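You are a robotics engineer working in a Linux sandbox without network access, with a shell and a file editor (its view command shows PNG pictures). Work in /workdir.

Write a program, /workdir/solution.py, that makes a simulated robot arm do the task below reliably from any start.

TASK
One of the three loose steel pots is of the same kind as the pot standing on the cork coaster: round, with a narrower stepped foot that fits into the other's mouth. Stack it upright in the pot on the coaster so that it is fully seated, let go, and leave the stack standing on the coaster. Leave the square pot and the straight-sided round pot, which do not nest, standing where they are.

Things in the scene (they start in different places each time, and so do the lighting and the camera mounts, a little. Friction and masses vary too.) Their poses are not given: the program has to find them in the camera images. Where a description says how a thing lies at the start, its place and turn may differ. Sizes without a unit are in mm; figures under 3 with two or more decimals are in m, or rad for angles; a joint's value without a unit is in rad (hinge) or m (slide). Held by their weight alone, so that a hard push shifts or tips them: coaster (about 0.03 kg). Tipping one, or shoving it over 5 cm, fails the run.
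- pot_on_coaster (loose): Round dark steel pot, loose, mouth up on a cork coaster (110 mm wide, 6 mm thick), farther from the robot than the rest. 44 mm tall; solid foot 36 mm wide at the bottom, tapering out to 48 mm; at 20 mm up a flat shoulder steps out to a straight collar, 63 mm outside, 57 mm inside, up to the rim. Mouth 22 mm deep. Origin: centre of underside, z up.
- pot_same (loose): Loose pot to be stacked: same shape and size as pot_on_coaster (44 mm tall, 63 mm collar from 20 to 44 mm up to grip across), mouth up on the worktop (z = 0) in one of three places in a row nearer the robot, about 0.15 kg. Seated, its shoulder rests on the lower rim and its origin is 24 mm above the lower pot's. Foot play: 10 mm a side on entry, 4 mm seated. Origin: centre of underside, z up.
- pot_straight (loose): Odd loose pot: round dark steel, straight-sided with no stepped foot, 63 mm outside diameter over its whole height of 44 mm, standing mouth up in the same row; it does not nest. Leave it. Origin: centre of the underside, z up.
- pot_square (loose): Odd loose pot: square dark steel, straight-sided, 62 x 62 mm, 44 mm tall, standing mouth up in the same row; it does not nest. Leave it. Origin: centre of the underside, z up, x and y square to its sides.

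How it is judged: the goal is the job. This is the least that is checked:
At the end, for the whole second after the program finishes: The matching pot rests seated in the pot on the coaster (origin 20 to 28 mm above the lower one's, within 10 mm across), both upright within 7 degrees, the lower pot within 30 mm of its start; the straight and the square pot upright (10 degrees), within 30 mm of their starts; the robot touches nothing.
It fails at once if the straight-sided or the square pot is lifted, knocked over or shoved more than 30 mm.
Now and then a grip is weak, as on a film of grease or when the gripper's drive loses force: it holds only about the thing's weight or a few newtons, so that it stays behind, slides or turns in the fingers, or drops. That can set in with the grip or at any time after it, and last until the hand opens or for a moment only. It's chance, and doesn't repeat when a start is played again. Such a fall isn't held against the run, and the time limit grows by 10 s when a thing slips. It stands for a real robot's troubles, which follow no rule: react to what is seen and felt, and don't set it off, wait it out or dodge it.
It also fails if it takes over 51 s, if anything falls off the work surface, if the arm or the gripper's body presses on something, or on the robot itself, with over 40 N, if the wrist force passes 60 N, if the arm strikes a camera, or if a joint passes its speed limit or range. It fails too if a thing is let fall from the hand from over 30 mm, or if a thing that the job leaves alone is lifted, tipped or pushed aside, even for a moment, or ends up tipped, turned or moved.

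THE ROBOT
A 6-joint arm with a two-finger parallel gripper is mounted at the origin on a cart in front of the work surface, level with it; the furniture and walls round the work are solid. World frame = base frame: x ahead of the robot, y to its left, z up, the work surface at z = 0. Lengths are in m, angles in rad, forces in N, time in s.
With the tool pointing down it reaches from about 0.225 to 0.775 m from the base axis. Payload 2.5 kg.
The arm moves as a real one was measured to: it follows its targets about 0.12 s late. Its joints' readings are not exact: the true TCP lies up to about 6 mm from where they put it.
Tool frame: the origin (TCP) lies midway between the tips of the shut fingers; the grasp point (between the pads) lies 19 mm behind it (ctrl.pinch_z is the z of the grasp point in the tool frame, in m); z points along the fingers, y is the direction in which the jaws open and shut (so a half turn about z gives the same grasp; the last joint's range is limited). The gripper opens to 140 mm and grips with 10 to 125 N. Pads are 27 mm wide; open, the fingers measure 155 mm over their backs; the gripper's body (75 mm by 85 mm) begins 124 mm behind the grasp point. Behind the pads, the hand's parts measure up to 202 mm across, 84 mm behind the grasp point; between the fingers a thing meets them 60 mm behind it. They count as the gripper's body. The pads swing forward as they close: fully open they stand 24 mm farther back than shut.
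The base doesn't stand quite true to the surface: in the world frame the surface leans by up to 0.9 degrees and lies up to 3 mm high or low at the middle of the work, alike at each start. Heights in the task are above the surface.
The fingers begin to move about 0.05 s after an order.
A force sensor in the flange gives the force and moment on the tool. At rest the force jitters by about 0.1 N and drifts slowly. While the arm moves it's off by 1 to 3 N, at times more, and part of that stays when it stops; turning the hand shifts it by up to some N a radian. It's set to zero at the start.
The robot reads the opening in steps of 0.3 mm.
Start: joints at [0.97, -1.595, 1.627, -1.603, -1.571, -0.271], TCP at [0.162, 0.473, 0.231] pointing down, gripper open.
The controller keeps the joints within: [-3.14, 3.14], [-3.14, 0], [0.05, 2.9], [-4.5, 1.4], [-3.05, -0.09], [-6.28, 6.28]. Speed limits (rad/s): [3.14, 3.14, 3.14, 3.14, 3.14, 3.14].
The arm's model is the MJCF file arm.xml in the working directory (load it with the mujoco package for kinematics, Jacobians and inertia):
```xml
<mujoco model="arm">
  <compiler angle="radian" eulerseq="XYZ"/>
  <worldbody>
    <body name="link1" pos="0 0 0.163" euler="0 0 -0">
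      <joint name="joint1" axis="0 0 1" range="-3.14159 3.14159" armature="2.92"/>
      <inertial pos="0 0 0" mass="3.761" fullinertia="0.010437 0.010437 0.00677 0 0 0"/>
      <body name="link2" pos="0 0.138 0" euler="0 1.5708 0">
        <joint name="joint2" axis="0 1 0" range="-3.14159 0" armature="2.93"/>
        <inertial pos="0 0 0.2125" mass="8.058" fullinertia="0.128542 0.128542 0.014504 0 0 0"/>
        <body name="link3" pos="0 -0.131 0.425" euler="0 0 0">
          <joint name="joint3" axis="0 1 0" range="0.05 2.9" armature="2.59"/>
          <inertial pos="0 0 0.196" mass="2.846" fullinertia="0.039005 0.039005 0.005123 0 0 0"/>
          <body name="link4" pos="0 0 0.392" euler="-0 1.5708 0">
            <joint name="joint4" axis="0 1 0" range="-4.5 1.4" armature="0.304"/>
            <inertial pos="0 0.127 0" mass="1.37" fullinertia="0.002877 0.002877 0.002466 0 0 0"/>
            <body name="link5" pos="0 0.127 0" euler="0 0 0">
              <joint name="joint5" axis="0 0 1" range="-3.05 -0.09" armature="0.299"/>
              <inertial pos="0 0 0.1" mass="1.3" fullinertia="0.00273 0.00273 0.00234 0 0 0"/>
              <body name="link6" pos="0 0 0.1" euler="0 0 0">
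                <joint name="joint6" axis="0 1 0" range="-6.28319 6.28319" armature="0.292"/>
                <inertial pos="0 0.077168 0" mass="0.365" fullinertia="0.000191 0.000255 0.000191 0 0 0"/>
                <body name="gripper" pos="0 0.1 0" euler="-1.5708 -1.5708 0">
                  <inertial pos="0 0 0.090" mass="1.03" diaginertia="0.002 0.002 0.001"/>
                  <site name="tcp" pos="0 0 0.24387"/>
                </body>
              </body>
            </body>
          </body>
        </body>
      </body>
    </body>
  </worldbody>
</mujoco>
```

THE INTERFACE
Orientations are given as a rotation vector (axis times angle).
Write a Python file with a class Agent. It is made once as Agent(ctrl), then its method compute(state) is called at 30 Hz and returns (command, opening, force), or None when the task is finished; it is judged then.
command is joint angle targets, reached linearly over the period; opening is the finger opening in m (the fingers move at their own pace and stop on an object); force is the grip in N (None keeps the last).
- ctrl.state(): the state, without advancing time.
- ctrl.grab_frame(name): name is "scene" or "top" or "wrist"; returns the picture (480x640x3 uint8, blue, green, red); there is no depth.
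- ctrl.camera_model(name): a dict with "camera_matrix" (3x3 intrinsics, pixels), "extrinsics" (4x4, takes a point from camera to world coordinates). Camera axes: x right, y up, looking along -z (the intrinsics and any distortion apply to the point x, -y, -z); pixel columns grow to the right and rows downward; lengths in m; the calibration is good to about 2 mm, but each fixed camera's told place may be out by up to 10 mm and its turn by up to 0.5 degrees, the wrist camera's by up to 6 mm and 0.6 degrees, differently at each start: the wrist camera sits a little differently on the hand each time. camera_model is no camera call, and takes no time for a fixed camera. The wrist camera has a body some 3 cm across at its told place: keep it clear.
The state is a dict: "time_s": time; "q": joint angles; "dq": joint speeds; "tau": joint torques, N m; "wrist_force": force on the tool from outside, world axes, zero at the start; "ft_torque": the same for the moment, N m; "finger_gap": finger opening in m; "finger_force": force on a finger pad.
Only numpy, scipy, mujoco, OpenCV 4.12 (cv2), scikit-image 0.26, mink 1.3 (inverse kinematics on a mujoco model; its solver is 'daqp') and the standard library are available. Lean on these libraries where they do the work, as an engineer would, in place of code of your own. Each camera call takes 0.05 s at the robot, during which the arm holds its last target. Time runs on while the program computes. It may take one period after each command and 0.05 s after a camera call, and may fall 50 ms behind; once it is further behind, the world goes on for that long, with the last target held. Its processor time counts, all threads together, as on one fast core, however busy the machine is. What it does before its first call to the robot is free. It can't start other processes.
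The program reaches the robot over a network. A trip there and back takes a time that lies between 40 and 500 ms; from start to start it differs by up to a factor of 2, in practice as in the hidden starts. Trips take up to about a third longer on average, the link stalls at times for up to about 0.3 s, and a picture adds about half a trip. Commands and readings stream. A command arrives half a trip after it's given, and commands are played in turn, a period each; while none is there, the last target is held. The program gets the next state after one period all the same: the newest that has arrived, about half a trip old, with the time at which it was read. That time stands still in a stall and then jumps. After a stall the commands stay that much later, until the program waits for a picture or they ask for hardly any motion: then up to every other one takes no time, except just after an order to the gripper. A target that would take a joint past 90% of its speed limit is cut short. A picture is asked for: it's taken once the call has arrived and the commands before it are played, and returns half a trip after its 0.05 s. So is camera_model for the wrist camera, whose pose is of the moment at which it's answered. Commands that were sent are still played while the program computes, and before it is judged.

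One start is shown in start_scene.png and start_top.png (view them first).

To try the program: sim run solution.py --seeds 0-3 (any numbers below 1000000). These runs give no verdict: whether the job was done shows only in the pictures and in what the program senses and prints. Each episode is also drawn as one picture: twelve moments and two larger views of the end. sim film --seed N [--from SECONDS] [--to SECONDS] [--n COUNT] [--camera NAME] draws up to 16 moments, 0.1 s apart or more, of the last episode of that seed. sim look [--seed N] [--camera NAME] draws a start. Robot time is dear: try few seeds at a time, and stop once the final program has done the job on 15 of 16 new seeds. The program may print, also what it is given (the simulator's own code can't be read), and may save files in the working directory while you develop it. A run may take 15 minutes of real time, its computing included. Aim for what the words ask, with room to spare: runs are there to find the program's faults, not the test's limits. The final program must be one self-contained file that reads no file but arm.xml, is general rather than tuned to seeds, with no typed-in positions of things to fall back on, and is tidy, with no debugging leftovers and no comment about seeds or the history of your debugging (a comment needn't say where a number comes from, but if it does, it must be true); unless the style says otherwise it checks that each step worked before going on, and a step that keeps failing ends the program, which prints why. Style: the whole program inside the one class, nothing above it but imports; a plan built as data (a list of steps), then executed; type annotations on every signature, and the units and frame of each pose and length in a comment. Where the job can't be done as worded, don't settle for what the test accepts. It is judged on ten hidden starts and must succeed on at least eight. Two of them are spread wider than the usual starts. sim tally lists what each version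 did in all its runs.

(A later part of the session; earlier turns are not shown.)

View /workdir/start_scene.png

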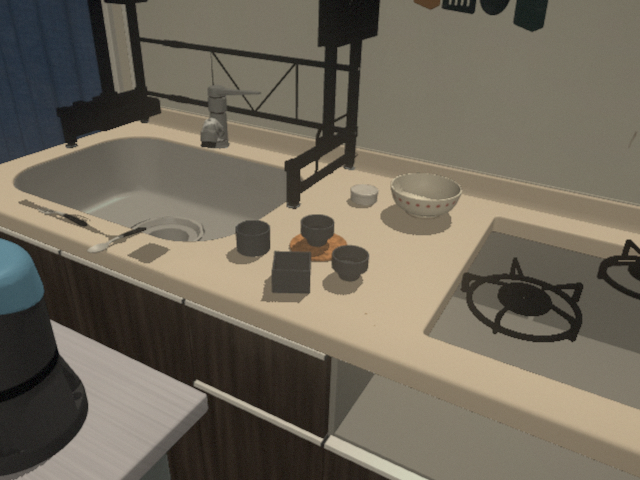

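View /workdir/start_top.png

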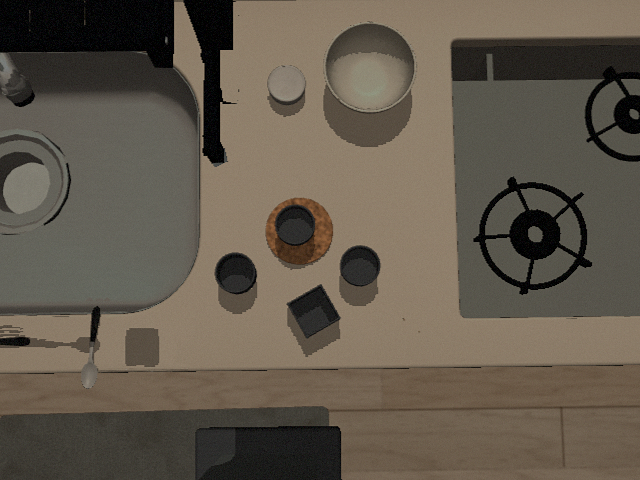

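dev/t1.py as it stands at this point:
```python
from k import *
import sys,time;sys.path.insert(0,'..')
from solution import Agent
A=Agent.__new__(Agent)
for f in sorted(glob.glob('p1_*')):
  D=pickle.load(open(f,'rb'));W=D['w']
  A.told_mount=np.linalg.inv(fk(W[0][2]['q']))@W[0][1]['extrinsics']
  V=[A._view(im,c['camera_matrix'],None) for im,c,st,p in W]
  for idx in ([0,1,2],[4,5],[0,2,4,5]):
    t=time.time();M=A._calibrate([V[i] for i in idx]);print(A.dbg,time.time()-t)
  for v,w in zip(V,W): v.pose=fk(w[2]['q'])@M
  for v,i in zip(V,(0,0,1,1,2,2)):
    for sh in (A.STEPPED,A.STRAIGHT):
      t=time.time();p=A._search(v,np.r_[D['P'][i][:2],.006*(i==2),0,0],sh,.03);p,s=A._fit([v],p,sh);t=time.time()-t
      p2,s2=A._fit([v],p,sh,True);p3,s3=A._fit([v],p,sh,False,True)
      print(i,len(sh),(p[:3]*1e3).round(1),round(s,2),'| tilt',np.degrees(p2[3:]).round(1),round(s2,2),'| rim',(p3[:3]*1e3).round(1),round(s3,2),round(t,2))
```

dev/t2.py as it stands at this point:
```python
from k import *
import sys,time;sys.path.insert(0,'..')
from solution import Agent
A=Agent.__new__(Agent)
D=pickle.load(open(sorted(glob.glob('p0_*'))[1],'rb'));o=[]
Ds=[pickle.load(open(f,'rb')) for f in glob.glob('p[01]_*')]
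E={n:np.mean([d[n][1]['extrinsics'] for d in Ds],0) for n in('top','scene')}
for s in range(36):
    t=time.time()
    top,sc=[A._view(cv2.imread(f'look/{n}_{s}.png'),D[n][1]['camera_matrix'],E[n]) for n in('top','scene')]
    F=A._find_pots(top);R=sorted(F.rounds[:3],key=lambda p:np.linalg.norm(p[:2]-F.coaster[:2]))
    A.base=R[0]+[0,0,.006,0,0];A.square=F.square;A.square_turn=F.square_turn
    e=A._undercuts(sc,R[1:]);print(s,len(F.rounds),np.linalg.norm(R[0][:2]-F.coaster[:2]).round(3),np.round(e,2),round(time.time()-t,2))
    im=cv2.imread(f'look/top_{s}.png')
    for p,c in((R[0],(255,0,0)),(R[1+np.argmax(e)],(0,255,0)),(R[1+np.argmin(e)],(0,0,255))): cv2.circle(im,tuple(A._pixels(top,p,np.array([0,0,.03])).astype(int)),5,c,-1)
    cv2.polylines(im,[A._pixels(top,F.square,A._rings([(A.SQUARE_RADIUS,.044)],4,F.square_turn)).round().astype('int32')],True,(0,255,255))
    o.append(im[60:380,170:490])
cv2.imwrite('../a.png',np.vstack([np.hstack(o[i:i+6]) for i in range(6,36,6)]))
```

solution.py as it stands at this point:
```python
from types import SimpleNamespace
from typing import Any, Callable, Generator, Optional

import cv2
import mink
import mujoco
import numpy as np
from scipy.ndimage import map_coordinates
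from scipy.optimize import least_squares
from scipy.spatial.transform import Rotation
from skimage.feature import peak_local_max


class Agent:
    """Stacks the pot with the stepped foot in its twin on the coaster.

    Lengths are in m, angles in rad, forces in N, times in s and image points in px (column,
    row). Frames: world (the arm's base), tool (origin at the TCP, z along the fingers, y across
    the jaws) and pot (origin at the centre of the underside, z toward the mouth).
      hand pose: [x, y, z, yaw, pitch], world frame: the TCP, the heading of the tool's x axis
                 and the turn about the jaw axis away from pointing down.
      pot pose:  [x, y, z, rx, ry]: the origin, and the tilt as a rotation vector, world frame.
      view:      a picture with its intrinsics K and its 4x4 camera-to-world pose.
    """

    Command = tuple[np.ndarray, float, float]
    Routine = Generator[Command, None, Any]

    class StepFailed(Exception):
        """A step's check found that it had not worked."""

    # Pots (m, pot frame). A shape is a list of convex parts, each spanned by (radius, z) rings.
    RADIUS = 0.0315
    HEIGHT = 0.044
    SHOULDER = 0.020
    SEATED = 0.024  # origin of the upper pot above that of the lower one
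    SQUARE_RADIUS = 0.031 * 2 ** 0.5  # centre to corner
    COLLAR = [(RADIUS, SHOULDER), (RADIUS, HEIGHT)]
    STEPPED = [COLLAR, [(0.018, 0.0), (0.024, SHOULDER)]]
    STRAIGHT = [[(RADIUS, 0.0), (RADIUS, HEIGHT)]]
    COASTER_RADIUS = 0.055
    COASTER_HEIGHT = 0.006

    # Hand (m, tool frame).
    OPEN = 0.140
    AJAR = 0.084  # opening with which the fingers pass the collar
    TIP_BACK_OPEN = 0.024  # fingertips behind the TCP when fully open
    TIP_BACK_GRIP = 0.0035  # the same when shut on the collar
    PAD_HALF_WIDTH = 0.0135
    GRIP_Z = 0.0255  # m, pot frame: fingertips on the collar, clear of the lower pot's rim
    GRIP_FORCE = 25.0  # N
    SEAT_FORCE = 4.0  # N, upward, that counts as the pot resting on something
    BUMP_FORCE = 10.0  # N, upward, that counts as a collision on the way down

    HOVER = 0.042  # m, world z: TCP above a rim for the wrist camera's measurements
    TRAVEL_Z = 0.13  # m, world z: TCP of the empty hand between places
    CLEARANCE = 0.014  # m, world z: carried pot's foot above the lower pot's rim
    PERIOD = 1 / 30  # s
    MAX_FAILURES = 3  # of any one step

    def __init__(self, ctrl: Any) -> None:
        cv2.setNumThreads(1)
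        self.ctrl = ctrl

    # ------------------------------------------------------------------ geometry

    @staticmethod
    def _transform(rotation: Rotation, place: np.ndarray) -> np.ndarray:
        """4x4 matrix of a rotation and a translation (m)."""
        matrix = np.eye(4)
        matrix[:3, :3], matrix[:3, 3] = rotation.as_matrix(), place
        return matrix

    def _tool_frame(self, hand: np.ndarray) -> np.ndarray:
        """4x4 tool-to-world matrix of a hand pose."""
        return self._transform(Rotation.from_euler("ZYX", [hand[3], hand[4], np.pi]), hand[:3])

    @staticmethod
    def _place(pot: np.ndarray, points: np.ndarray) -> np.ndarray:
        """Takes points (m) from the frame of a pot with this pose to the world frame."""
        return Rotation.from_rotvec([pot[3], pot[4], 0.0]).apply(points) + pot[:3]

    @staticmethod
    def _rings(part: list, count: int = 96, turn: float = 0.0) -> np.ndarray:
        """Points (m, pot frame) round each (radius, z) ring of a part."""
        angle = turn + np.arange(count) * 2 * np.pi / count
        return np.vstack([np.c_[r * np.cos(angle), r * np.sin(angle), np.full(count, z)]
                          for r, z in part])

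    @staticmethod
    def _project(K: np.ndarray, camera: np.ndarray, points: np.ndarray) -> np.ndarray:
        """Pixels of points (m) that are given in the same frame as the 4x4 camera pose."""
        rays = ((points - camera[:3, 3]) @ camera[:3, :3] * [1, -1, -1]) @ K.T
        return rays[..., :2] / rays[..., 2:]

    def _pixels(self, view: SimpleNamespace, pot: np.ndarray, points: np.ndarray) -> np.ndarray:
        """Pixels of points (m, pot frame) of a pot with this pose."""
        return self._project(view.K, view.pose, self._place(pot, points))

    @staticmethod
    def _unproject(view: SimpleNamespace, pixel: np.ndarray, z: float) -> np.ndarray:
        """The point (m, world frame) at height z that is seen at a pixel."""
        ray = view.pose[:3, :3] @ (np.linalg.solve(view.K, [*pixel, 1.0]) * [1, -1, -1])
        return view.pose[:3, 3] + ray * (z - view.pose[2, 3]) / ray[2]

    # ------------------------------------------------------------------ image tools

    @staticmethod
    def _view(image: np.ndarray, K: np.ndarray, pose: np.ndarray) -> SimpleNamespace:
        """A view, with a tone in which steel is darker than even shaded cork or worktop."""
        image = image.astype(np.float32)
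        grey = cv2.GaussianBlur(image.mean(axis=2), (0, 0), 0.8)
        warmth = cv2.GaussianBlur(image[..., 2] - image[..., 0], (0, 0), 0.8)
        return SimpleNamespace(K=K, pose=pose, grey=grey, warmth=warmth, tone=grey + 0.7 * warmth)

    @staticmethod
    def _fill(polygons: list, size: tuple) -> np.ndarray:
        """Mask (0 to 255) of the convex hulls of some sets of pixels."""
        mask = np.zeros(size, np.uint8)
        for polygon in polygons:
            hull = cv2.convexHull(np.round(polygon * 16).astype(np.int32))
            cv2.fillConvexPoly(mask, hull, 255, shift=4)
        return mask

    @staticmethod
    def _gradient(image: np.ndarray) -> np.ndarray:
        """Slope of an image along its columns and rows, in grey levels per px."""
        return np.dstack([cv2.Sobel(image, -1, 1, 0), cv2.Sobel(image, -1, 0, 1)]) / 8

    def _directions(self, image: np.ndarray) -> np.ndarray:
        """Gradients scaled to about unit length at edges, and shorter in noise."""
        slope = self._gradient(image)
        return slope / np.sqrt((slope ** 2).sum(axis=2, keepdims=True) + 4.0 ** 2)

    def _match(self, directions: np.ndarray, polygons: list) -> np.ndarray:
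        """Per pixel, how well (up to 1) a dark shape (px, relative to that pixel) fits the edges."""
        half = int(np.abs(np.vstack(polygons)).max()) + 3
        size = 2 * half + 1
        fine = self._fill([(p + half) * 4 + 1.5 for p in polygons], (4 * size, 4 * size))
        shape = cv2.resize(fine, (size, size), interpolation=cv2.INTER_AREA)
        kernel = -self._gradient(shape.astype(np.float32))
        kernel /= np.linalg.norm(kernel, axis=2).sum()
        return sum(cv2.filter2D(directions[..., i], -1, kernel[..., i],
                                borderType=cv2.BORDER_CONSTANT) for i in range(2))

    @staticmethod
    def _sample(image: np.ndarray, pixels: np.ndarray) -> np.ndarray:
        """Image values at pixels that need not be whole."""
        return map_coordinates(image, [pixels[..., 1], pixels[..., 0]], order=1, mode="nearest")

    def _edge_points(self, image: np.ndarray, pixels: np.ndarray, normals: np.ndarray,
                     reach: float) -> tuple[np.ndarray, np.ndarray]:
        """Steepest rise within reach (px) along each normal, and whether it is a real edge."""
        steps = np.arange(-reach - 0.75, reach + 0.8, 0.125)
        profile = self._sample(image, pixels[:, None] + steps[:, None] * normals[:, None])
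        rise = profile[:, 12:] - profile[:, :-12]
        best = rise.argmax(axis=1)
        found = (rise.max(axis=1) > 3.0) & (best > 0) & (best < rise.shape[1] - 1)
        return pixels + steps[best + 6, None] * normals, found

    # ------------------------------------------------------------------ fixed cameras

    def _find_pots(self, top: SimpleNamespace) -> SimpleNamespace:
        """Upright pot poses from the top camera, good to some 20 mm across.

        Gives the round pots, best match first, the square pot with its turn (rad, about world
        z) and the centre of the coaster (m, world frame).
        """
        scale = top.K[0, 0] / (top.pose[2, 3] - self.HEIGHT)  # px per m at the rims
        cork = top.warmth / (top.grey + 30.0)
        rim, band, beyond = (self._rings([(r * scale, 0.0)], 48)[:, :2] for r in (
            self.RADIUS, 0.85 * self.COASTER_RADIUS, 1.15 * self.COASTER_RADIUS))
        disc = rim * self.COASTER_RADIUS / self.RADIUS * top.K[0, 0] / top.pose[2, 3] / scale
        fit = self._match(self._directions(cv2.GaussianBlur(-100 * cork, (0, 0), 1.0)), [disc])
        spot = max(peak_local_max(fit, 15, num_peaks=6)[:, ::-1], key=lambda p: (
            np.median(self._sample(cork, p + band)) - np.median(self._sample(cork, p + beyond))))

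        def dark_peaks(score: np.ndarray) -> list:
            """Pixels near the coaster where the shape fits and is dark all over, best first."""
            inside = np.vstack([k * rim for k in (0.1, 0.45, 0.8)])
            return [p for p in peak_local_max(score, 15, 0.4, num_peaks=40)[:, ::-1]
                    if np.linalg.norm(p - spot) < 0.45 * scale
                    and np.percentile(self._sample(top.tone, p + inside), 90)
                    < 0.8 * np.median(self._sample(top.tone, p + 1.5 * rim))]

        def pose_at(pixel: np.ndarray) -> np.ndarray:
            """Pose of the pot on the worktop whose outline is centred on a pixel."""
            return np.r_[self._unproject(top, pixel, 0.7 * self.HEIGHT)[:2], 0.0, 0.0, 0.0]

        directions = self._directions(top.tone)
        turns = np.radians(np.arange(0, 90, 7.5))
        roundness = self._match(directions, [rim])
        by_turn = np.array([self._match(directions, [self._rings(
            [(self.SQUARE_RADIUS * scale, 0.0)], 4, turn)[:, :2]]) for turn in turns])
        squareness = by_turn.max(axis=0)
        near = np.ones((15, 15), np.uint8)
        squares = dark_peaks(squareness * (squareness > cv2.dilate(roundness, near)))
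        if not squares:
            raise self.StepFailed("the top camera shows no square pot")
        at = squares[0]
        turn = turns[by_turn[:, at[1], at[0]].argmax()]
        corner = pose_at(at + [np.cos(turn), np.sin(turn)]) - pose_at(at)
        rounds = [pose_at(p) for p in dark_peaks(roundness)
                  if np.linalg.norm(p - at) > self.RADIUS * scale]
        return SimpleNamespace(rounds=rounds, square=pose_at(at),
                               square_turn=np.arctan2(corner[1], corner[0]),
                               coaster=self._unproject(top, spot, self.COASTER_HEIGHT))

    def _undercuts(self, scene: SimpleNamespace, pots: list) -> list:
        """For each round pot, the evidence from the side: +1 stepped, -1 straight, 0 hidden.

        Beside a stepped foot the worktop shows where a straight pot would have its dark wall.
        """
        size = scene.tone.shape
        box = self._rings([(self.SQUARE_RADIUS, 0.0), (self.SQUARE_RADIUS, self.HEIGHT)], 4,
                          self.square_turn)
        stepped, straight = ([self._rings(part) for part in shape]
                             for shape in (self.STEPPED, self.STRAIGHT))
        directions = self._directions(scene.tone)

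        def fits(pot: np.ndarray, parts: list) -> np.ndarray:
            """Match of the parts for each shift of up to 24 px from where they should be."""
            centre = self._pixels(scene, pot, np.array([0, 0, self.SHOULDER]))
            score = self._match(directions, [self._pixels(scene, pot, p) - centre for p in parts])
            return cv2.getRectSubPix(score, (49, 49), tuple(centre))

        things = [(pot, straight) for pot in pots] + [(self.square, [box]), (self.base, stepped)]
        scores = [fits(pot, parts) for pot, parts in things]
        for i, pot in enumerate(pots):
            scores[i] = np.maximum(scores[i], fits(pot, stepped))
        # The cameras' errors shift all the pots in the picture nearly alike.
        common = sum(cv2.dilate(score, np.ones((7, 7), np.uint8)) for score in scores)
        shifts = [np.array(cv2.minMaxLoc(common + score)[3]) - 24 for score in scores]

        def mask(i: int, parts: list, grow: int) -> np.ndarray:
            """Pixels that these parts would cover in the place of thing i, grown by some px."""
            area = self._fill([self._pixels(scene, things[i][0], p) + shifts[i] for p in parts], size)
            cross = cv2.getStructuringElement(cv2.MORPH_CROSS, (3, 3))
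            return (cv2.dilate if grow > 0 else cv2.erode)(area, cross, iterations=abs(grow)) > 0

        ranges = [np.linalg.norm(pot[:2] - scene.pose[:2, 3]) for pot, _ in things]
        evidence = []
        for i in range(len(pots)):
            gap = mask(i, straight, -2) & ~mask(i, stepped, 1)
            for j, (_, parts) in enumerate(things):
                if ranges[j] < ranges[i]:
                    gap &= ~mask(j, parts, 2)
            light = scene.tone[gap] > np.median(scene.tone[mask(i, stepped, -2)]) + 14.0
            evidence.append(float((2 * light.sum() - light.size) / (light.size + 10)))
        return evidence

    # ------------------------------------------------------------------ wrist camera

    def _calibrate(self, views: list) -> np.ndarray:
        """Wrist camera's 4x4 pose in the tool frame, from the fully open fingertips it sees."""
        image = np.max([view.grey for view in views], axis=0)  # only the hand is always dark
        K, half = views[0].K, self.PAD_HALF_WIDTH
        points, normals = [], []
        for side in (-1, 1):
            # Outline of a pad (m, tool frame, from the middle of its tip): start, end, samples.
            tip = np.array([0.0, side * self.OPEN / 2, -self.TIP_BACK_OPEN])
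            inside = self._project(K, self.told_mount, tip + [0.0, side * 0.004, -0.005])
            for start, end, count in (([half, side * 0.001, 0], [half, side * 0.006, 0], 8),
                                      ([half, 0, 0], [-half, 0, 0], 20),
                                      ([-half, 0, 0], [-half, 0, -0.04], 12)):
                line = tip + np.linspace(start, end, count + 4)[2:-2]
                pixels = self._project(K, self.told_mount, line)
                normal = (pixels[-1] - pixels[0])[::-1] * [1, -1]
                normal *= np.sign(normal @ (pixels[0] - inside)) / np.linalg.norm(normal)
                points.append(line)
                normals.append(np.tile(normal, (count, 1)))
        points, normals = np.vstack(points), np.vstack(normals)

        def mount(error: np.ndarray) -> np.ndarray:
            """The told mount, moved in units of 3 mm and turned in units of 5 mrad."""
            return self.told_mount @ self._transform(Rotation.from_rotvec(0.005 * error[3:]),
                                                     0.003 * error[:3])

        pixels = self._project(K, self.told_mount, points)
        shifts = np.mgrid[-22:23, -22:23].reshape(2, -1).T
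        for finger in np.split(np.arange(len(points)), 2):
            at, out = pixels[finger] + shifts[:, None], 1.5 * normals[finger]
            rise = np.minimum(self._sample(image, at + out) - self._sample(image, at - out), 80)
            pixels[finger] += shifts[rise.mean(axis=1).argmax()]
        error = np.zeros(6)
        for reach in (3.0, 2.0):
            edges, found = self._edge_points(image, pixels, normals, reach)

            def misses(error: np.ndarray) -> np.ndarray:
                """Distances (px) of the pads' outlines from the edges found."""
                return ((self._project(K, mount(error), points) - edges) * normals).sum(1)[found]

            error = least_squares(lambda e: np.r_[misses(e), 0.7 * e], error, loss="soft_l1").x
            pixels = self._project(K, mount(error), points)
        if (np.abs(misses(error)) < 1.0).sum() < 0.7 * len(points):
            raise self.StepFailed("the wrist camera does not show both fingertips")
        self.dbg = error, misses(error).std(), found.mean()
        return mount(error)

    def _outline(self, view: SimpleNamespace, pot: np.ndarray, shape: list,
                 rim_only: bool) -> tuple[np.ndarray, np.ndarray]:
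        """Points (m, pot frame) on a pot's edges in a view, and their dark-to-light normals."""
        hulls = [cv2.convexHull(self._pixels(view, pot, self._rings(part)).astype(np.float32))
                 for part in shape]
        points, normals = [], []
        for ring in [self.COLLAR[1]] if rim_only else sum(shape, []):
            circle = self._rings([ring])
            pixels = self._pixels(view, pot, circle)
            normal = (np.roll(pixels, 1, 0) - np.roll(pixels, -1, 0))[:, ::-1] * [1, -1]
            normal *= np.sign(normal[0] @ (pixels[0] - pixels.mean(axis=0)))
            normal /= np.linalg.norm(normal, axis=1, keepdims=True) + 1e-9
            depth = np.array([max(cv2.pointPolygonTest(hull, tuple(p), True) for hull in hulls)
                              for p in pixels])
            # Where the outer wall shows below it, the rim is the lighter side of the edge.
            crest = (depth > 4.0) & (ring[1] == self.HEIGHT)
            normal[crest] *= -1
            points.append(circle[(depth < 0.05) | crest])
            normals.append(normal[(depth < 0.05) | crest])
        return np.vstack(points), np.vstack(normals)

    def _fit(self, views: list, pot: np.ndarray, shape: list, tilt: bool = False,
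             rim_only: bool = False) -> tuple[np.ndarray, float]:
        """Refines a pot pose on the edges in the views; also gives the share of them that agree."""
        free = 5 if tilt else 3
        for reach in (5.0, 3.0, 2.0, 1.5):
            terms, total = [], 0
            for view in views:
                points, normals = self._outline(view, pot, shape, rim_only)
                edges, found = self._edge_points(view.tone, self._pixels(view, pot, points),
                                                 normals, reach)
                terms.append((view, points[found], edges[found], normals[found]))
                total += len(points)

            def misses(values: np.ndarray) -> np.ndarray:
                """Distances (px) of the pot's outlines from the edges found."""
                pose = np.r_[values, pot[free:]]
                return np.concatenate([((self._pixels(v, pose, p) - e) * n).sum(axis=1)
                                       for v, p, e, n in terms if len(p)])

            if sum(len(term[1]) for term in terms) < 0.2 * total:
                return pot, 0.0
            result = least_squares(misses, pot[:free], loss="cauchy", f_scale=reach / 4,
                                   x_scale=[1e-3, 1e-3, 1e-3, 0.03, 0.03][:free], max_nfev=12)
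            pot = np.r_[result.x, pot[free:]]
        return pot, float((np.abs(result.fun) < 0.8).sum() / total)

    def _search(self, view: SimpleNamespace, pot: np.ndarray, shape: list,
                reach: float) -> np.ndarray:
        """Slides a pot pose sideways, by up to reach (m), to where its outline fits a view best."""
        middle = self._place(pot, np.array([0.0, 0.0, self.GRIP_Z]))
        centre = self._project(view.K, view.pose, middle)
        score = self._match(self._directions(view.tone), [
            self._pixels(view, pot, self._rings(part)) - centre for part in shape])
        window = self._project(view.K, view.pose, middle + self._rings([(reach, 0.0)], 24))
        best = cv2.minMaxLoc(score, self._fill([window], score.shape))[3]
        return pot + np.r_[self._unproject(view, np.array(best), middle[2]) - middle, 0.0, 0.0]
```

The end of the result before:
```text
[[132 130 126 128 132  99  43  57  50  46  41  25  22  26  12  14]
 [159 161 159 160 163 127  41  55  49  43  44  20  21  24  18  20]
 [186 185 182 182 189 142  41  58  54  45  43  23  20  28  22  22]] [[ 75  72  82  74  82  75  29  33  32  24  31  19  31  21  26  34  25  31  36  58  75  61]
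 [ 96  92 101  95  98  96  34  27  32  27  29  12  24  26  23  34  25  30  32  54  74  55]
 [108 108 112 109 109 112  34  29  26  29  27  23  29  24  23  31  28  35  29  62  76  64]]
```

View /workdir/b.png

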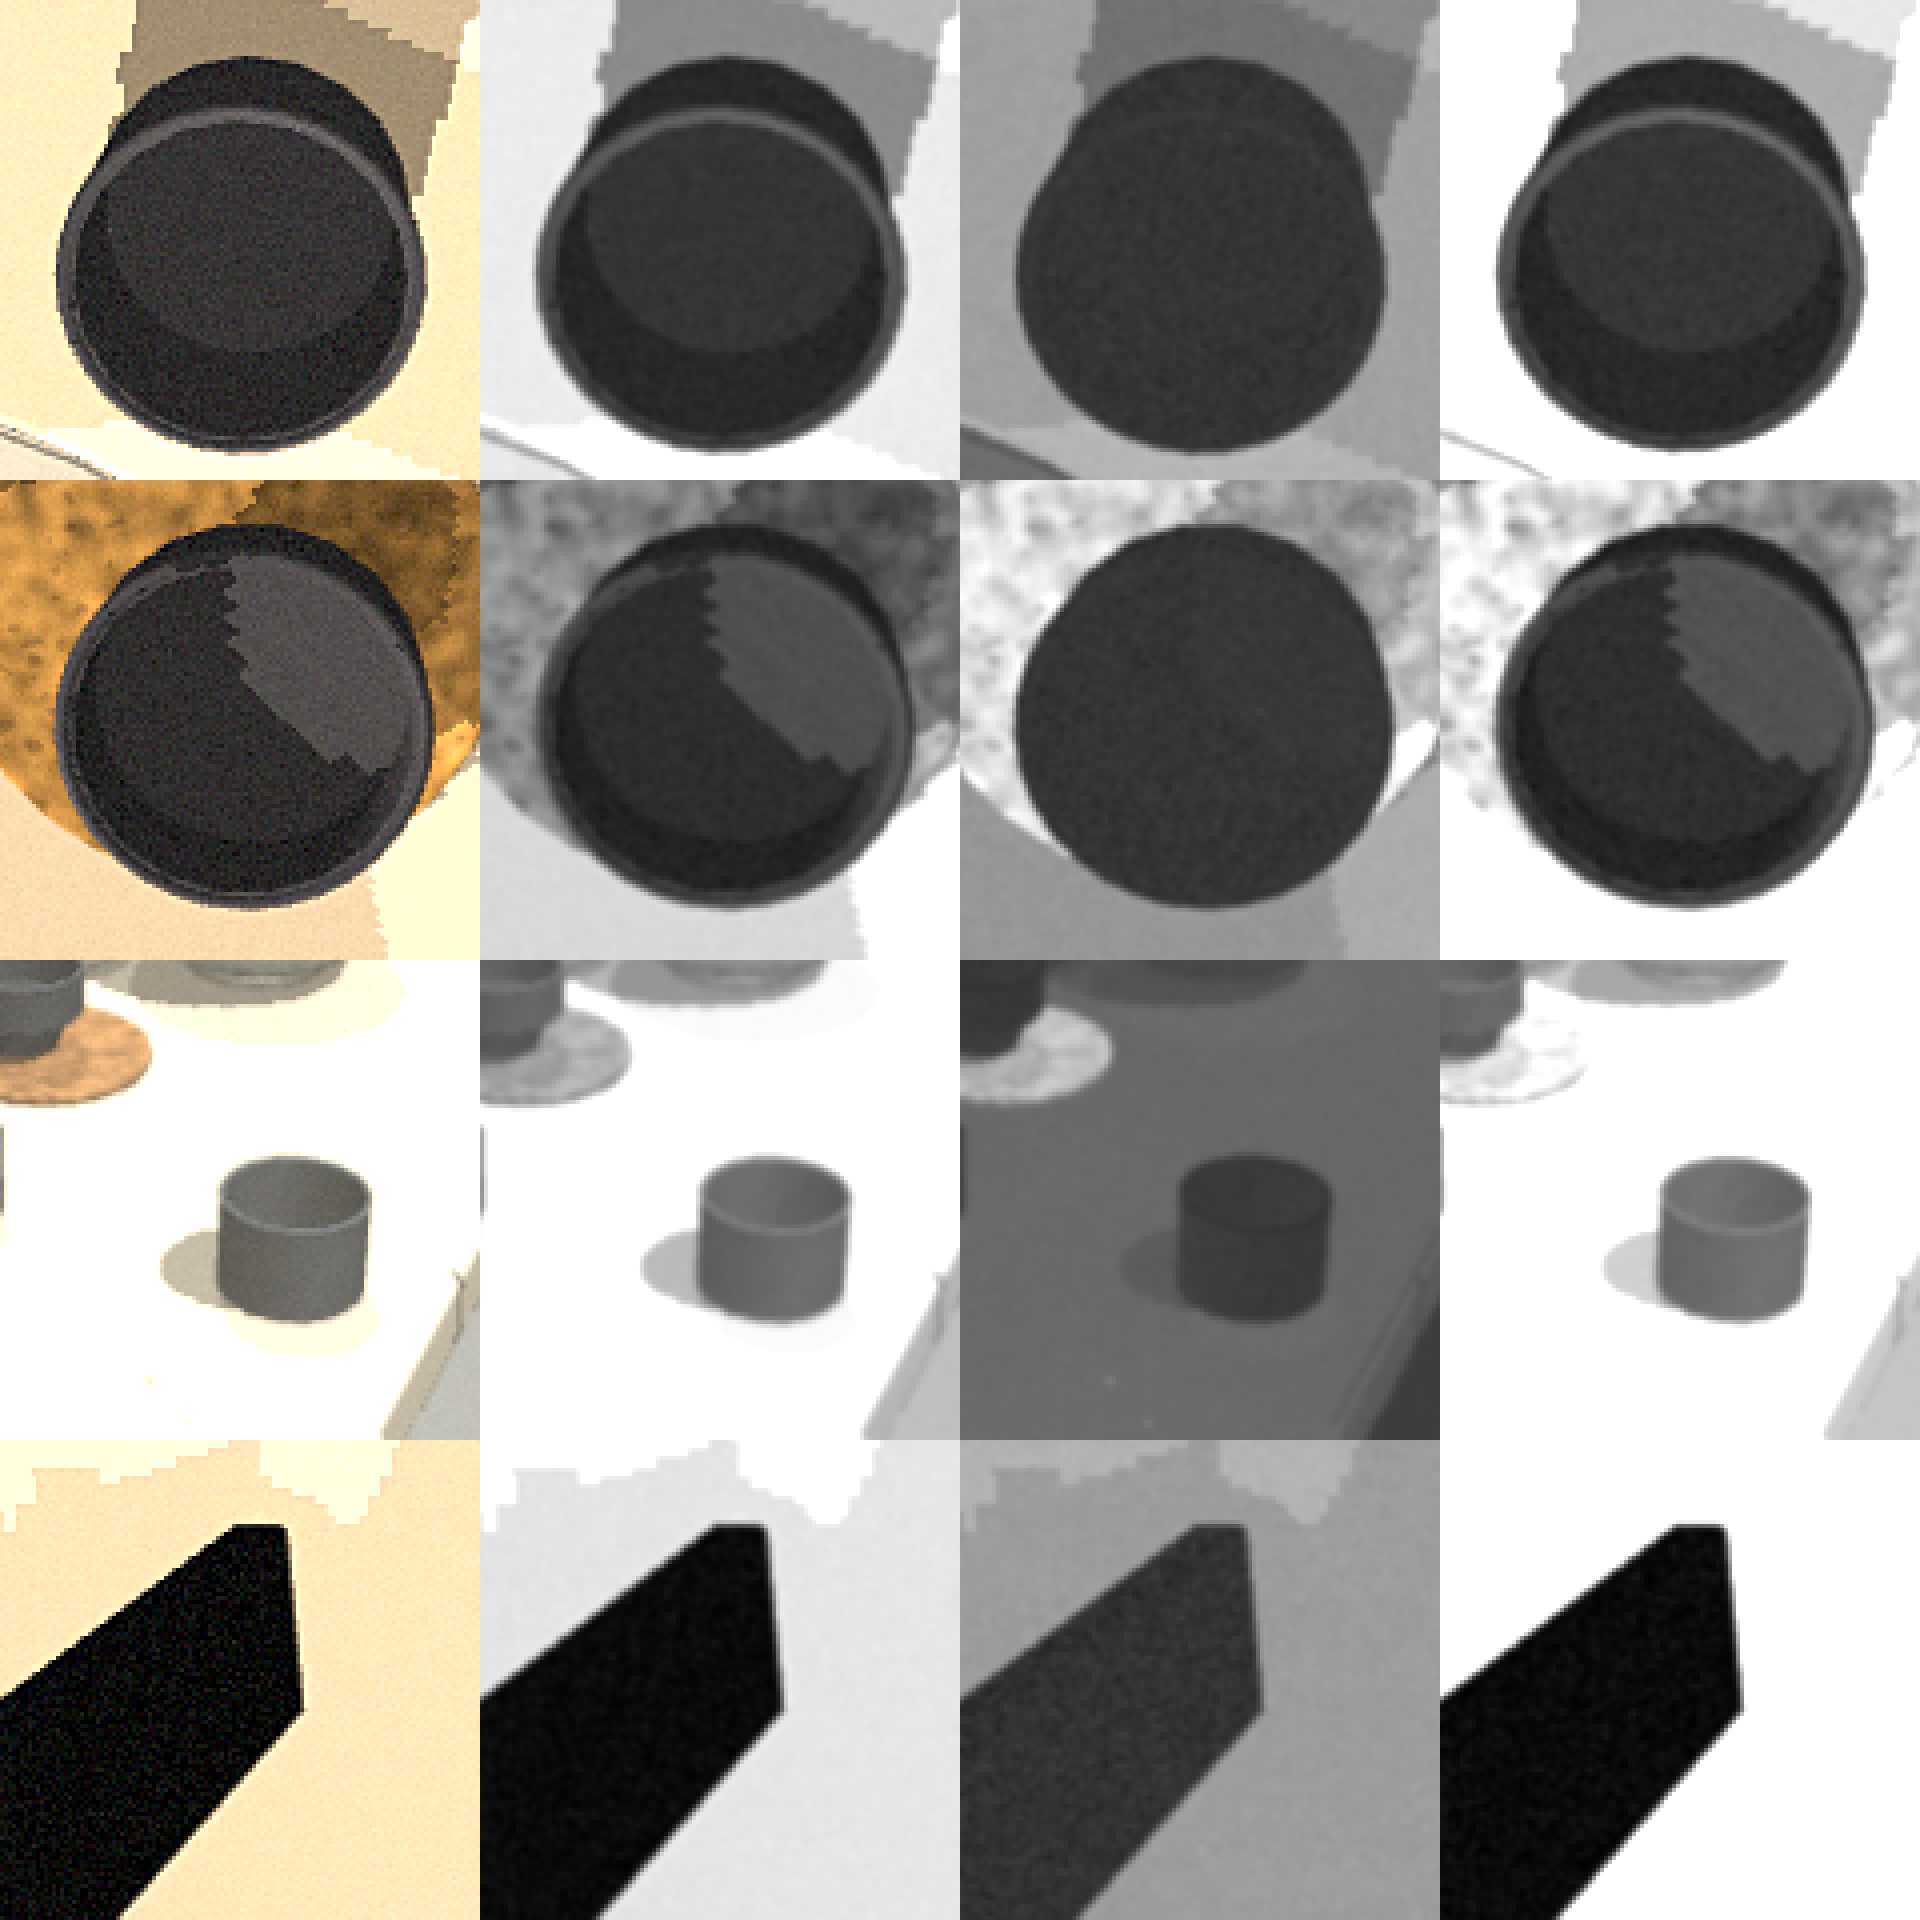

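```bash
cd /workdir; sed -i 's/mask(i, straight, -2) & ~mask(i, stepped, 1)/mask(i, straight, -3) \& ~mask(i, stepped, 0)/; s/np.r_\[misses(e), 0.7 \* e\], error, loss="soft_l1"/np.r_[np.tanh(misses(e)), e * [0.7, 0.7, 0.7, 2.0, 2.0, 0.7]], error/' solution.py; cd dev; python t1.py; python t2.py
```

```text
0 7 0.013 [-0.37  0.86] 0.46
1 7 0.011 [-0.72  0.93] 0.44
2 7 0.008 [ 0.91 -0.85] 0.43
3 6 0.004 [-0.89  0.9 ] 0.44
4 6 0.01 [ 0.86 -0.79] 0.44
5 5 0.01 [ 0.93 -0.91] 0.43
6 6 0.011 [ 0.89 -0.92] 0.44
7 6 0.008 [-0.77  0.87] 0.43
8 5 0.004 [ 0.09 -0.91] 0.45
9 6 0.01 [ 0.93 -0.2 ] 0.44
10 6 0.007 [ 0.8  -0.93] 0.44
11 9 0.003 [ 0.94 -0.73] 0.43
12 5 0.004 [-0.87  0.95] 0.44
13 6 0.01 [-0.88  0.89] 0.44
14 6 0.012 [ 0.84 -0.76] 0.43
15 4 0.009 [ 0.94 -0.87] 0.43
16 6 0.001 [-0.69  0.84] 0.46
17 6 0.012 [-0.94  0.87] 0.45
18 6 0.017 [-0.87  0.87] 0.45
19 6 0.01 [-0.75  0.87] 0.43
20 9 0.012 [-0.88  0.93] 0.43
21 5 0.009 [-0.73  0.89] 0.44
22 6 0.006 [ 0.9  -0.75] 0.44
23 8 0.007 [ 0.9  -0.84] 4.56
24 7 0.002 [-0.73  0.86] 0.45
25 8 0.008 [ 0.87 -0.93] 0.46
26 5 0.007 [-0.91  0.93] 0.46
27 7 0.011 [-0.52  0.85] 0.46
28 5 0.015 [-0.89  0.92] 0.45
29 6 0.01 [ 0.9  -0.92] 0.46
30 6 0.008 [-0.9   0.93] 0.46
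31 6 0.009 [-0.8   0.89] 0.48
32 6 0.006 [ 0.89 -0.92] 0.47
33 6 0.013 [0.88 0.49] 0.46
34 5 0.01 [ 0.81 -0.73] 0.45
35 5 0.005 [ 0.9  -0.88] 0.45
Traceback (most recent call last):
  File "/workdir/dev/t1.py", line 10, in <module>
    t=time.time();M=A._calibrate([V[i] for i in idx]);print(A.dbg,time.time()-t)
                    ~~~~~~~~~~~~^^^^^^^^^^^^^^^^^^^^^
  File "/workdir/dev/../solution.py", line 296, in _calibrate
    raise self.StepFailed("the wrist camera does not show both fingertips")
solution.Agent.StepFailed: the wrist camera does not show both fingertips
```

```bash
cd /workdir; python - <<'E'
s=open('solution.py').read()
s=s.replace("np.tanh(misses(e))","misses(e)")
s=s.replace("""        shifts = [np.array(cv2.minMaxLoc(common + score)[3]) - 24 for score in scores]
""","""        window = cv2.circle(np.zeros(common.shape, np.uint8), cv2.minMaxLoc(common)[3], 7, 1, -1)
        shifts = [np.array(cv2.minMaxLoc(score, window)[3]) - 30 for score in scores]
""").replace("(49, 49)","(61, 61)").replace("up to 24 px","up to 30 px")
open('solution.py','w').write(s)
E
cd dev; python t1.py; python t2.py
```

```text
(array([ 1.3777,  0.7153,  0.0212,  0.2689, -0.1482, -1.0164]), np.float64(0.3557839192492809), np.float64(1.0)) 0.012939691543579102
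(array([ 1.3738,  0.7226,  0.0298,  0.262 , -0.1386, -0.9732]), np.float64(0.347806297962175), np.float64(1.0)) 0.010442256927490234
(array([ 1.3778,  0.7182,  0.0189,  0.275 , -0.1405, -0.9966]), np.float64(0.3549053460571787), np.float64(1.0)) 0.011910200119018555
0 2 [ 383.  -114.4    4.4] 0.77 | tilt [-4.4  1.7] 0.84 | rim [ 383.1 -113.9    3.2] 1.0 0.04
0 1 [ 383.6 -112.8    0.1] 0.98 | tilt [-0.6 -0.9] 1.0 | rim [ 383.5 -112.7    0. ] 1.0 0.04
0 2 [ 383.5 -113.     0.8] 0.67 | tilt [-3.   0.3] 0.77 | rim [ 383.5 -112.6   -0.2] 0.99 0.04
0 1 [ 383.7 -112.6   -0.2] 0.99 | tilt [-0.5 -0.8] 0.98 | rim [ 383.5 -112.6   -0.2] 0.99 0.03
1 2 [493.9 -98.   -0.2] 0.99 | tilt [-0.4 -1.1] 0.98 | rim [493.7 -98.3   0.4] 1.0 0.04
1 1 [493.7 -98.2   0.2] 0.71 | tilt [ 4.  -3.1] 0.72 | rim [493.7 -98.2   0.2] 0.99 0.04
1 2 [493.8 -99.   -0.5] 0.94 | tilt [-1.5  0.2] 0.98 | rim [493.3 -98.5   1. ] 0.99 0.04
1 1 [493.4 -98.5   0.8] 0.69 | tilt [-4.7 -3.1] 0.79 | rim [493.3 -98.5   0.9] 0.98 0.03
2 2 [ 513.7 -201.9    7.4] 0.97 | tilt [-1.3  0.3] 0.96 | rim [ 513.3 -201.5    8.5] 1.0 0.04
2 1 [ 513.4 -201.6    8.2] 0.71 | tilt [-4.5 -3.3] 0.64 | rim [ 513.3 -201.5    8.5] 0.99 0.03
2 2 [ 513.4 -201.2    8.1] 1.0 | tilt [ 0.1 -0.1] 1.0 | rim [ 513.5 -201.4    8.6] 1.0 0.04
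2 1 [ 513.4 -201.3    8.3] 0.8 | tilt [3.9 1. ] 0.75 | rim [ 513.5 -201.3    8.4] 1.0 0.04
(array([-0.0198,  0.1166, -0.7594,  0.3957, -0.0685, -0.6289]), np.float64(0.4238969000090233), np.float64(1.0)) 0.012446880340576172
(array([ 0.0063,  0.1319, -0.7545,  0.3642, -0.009 , -0.6044]), np.float64(0.38999783353404116), np.float64(1.0)) 0.012797832489013672
(array([ 0.0061,  0.132 , -0.7613,  0.3617, -0.0116, -0.6011]), np.float64(0.38850037652115693), np.float64(1.0)) 0.011793136596679688
0 2 [ 417.3 -180.7    2.6] 0.97 | tilt [ 2.2 -0.9] 1.0 | rim [ 417.1 -181.7    5.2] 1.0 0.04
0 1 [ 417.1 -181.6    4.9] 0.7 | tilt [ 5.4 -1.3] 1.0 | rim [ 417.1 -181.6    5.1] 1.0 0.04
0 2 [ 417.4 -181.4    1.9] 0.95 | tilt [ 1.3 -0.7] 0.97 | rim [ 417.3 -182.     3.1] 0.96 0.04
0 1 [ 417.3 -182.     3. ] 0.67 | tilt [ 5.2 -1.7] 0.79 | rim [ 417.3 -182.     3. ] 0.96 0.03
1 2 [ 525.7 -266.9    5.1] 0.77 | tilt [-0.4 -0.9] 0.76 | rim [ 525.7 -266.9    5.1] 0.99 0.04
1 1 [ 525.8 -266.5    4.2] 0.97 | tilt [ 0.6 -0.7] 0.99 | rim [ 525.7 -266.9    5.1] 0.99 0.03
1 2 [ 525.9 -267.1    4.8] 0.74 | tilt [1.3 0.5] 0.76 | rim [ 526.  -267.1    4.7] 0.99 0.04
1 1 [ 526.5 -267.4    3.4] 0.82 | tilt [-1.3 -1.1] 0.95 | rim [ 526.  -267.1    4.8] 0.98 0.04
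2 2 [ 622.5 -120.     8.1] 0.91 | tilt [-1.5 -1.3] 0.96 | rim [ 622.  -119.7    9.4] 0.96 0.04
2 1 [ 622.  -119.7    9.3] 0.69 | tilt [-3.8 -5.7] 0.89 | rim [ 622.  -119.7    9.4] 0.95 0.04
2 2 [ 621.3 -118.9    8.5] 1.0 | tilt [0.7 0.8] 1.0 | rim [ 621.6 -119.3    9.5] 1.0 0.04
2 1 [ 621.5 -119.3    9.4] 0.69 | tilt [5.4 3.2] 0.81 | rim [ 621.5 -119.3    9.4] 1.0 0.03
(array([-0.2702,  0.8478, -1.4616,  0.4383,  0.1566,  0.9043]), np.float64(0.4646721173012021), np.float64(1.0)) 0.012575149536132812
(array([-0.2936,  0.86  , -1.4137,  0.4225,  0.1158,  0.8978]), np.float64(0.4346865291618741), np.float64(1.0)) 0.011964082717895508
(array([-0.2903,  0.8607, -1.4497,  0.4146,  0.1097,  0.8911]), np.float64(0.4283128031477152), np.float64(1.0)) 0.011956930160522461
0 2 [451.6  25.3   5.7] 0.78 | tilt [-5.9  0.9] 0.83 | rim [451.9  27.6   0.2] 0.9 0.04
0 1 [452.1  28.6  -2.2] 0.99 | tilt [-0.9 -0.3] 0.98 | rim [452.2  29.2  -4. ] 0.98 0.03
0 2 [452.8  28.8  -3.6] 0.68 | tilt [-3.6  0.2] 0.74 | rim [452.9  29.1  -4.2] 0.88 0.04
0 1 [452.8  28.2  -2.4] 0.86 | tilt [-0.9 -0.1] 0.95 | rim [452.8  29.   -4. ] 0.88 0.03
1 2 [459.  -83.6  -1.6] 0.95 | tilt [-1.1  0.5] 0.95 | rim [459.2 -83.2  -2.6] 0.88 0.04
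1 1 [459.2 -83.   -3. ] 0.63 | tilt [3.9 0.1] 0.66 | rim [459.2 -83.2  -2.7] 0.86 0.03
1 2 [460.1 -85.5  -0.6] 0.85 | tilt [-2.2 -2.8] 0.97 | rim [459.  -84.8   1.9] 1.0 0.04
1 1 [459.1 -84.8   1.9] 0.7 | tilt [-4.  -5.8] 0.97 | rim [459.  -84.8   1.9] 0.99 0.03
2 2 [ 685.3 -216.4    9.1] 0.84 | tilt [-1.6 -2. ] 0.99 | rim [ 684.3 -215.8   11.6] 1.0 0.04
2 1 [ 684.3 -215.8   11.6] 0.71 | tilt [-3.7 -6.3] 0.97 | rim [ 684.3 -215.8   11.6] 1.0 0.03
2 2 [ 683.5 -215.3    9. ] 0.9 | tilt [-1.6  0.5] 0.93 | rim [ 683.9 -215.9   10.3] 0.82 0.04
2 1 [ 683.7 -215.6    9.6] 0.64 | tilt [2.1 5.3] 0.68 | rim [ 683.8 -215.8   10.1] 0.81 0.04
0 7 0.013 [-0.78  0.86] 0.5
1 7 0.011 [-0.72  0.93] 0.46
2 7 0.008 [ 0.91 -0.85] 0.44
3 6 0.004 [-0.93  0.9 ] 0.45
4 6 0.01 [ 0.86 -0.79] 0.43
5 5 0.01 [ 0.93 -0.91] 0.43
6 6 0.011 [ 0.89 -0.92] 0.44
7 6 0.008 [-0.77  0.87] 0.43
8 5 0.004 [ 0.09 -0.91] 0.43
9 6 0.01 [ 0.93 -0.94] 0.43
10 6 0.007 [ 0.8  -0.93] 0.45
11 9 0.003 [ 0.94 -0.9 ] 0.44
12 5 0.004 [-0.89  0.95] 0.46
13 6 0.01 [-0.9   0.93] 0.46
14 6 0.012 [ 0.84 -0.76] 0.46
15 4 0.009 [ 0.94 -0.87] 0.44
16 6 0.001 [-0.68  0.85] 0.43
17 6 0.012 [-0.94  0.87] 0.45
18 6 0.017 [-0.87  0.87] 0.45
19 6 0.01 [-0.75  0.87] 0.45
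20 9 0.012 [-0.92  0.93] 0.45
21 5 0.009 [-0.73  0.89] 0.45
22 6 0.006 [ 0.9  -0.85] 0.44
23 8 0.007 [ 0.9  -0.84] 0.45
24 7 0.002 [-0.73  0.87] 0.45
25 8 0.008 [ 0.87 -0.93] 0.46
26 5 0.007 [-0.91  0.93] 0.44
27 7 0.011 [-0.9   0.94] 0.43
28 5 0.015 [-0.89  0.92] 0.44
29 6 0.01 [ 0.9  -0.71] 0.44
30 6 0.008 [-0.9   0.93] 0.44
31 6 0.009 [-0.8   0.89] 0.44
32 6 0.006 [ 0.89 -0.92] 0.44
33 6 0.013 [ 0.88 -0.88] 0.42
34 5 0.01 [ 0.84 -0.93] 0.43
35 5 0.005 [ 0.9  -0.73] 0.43
```

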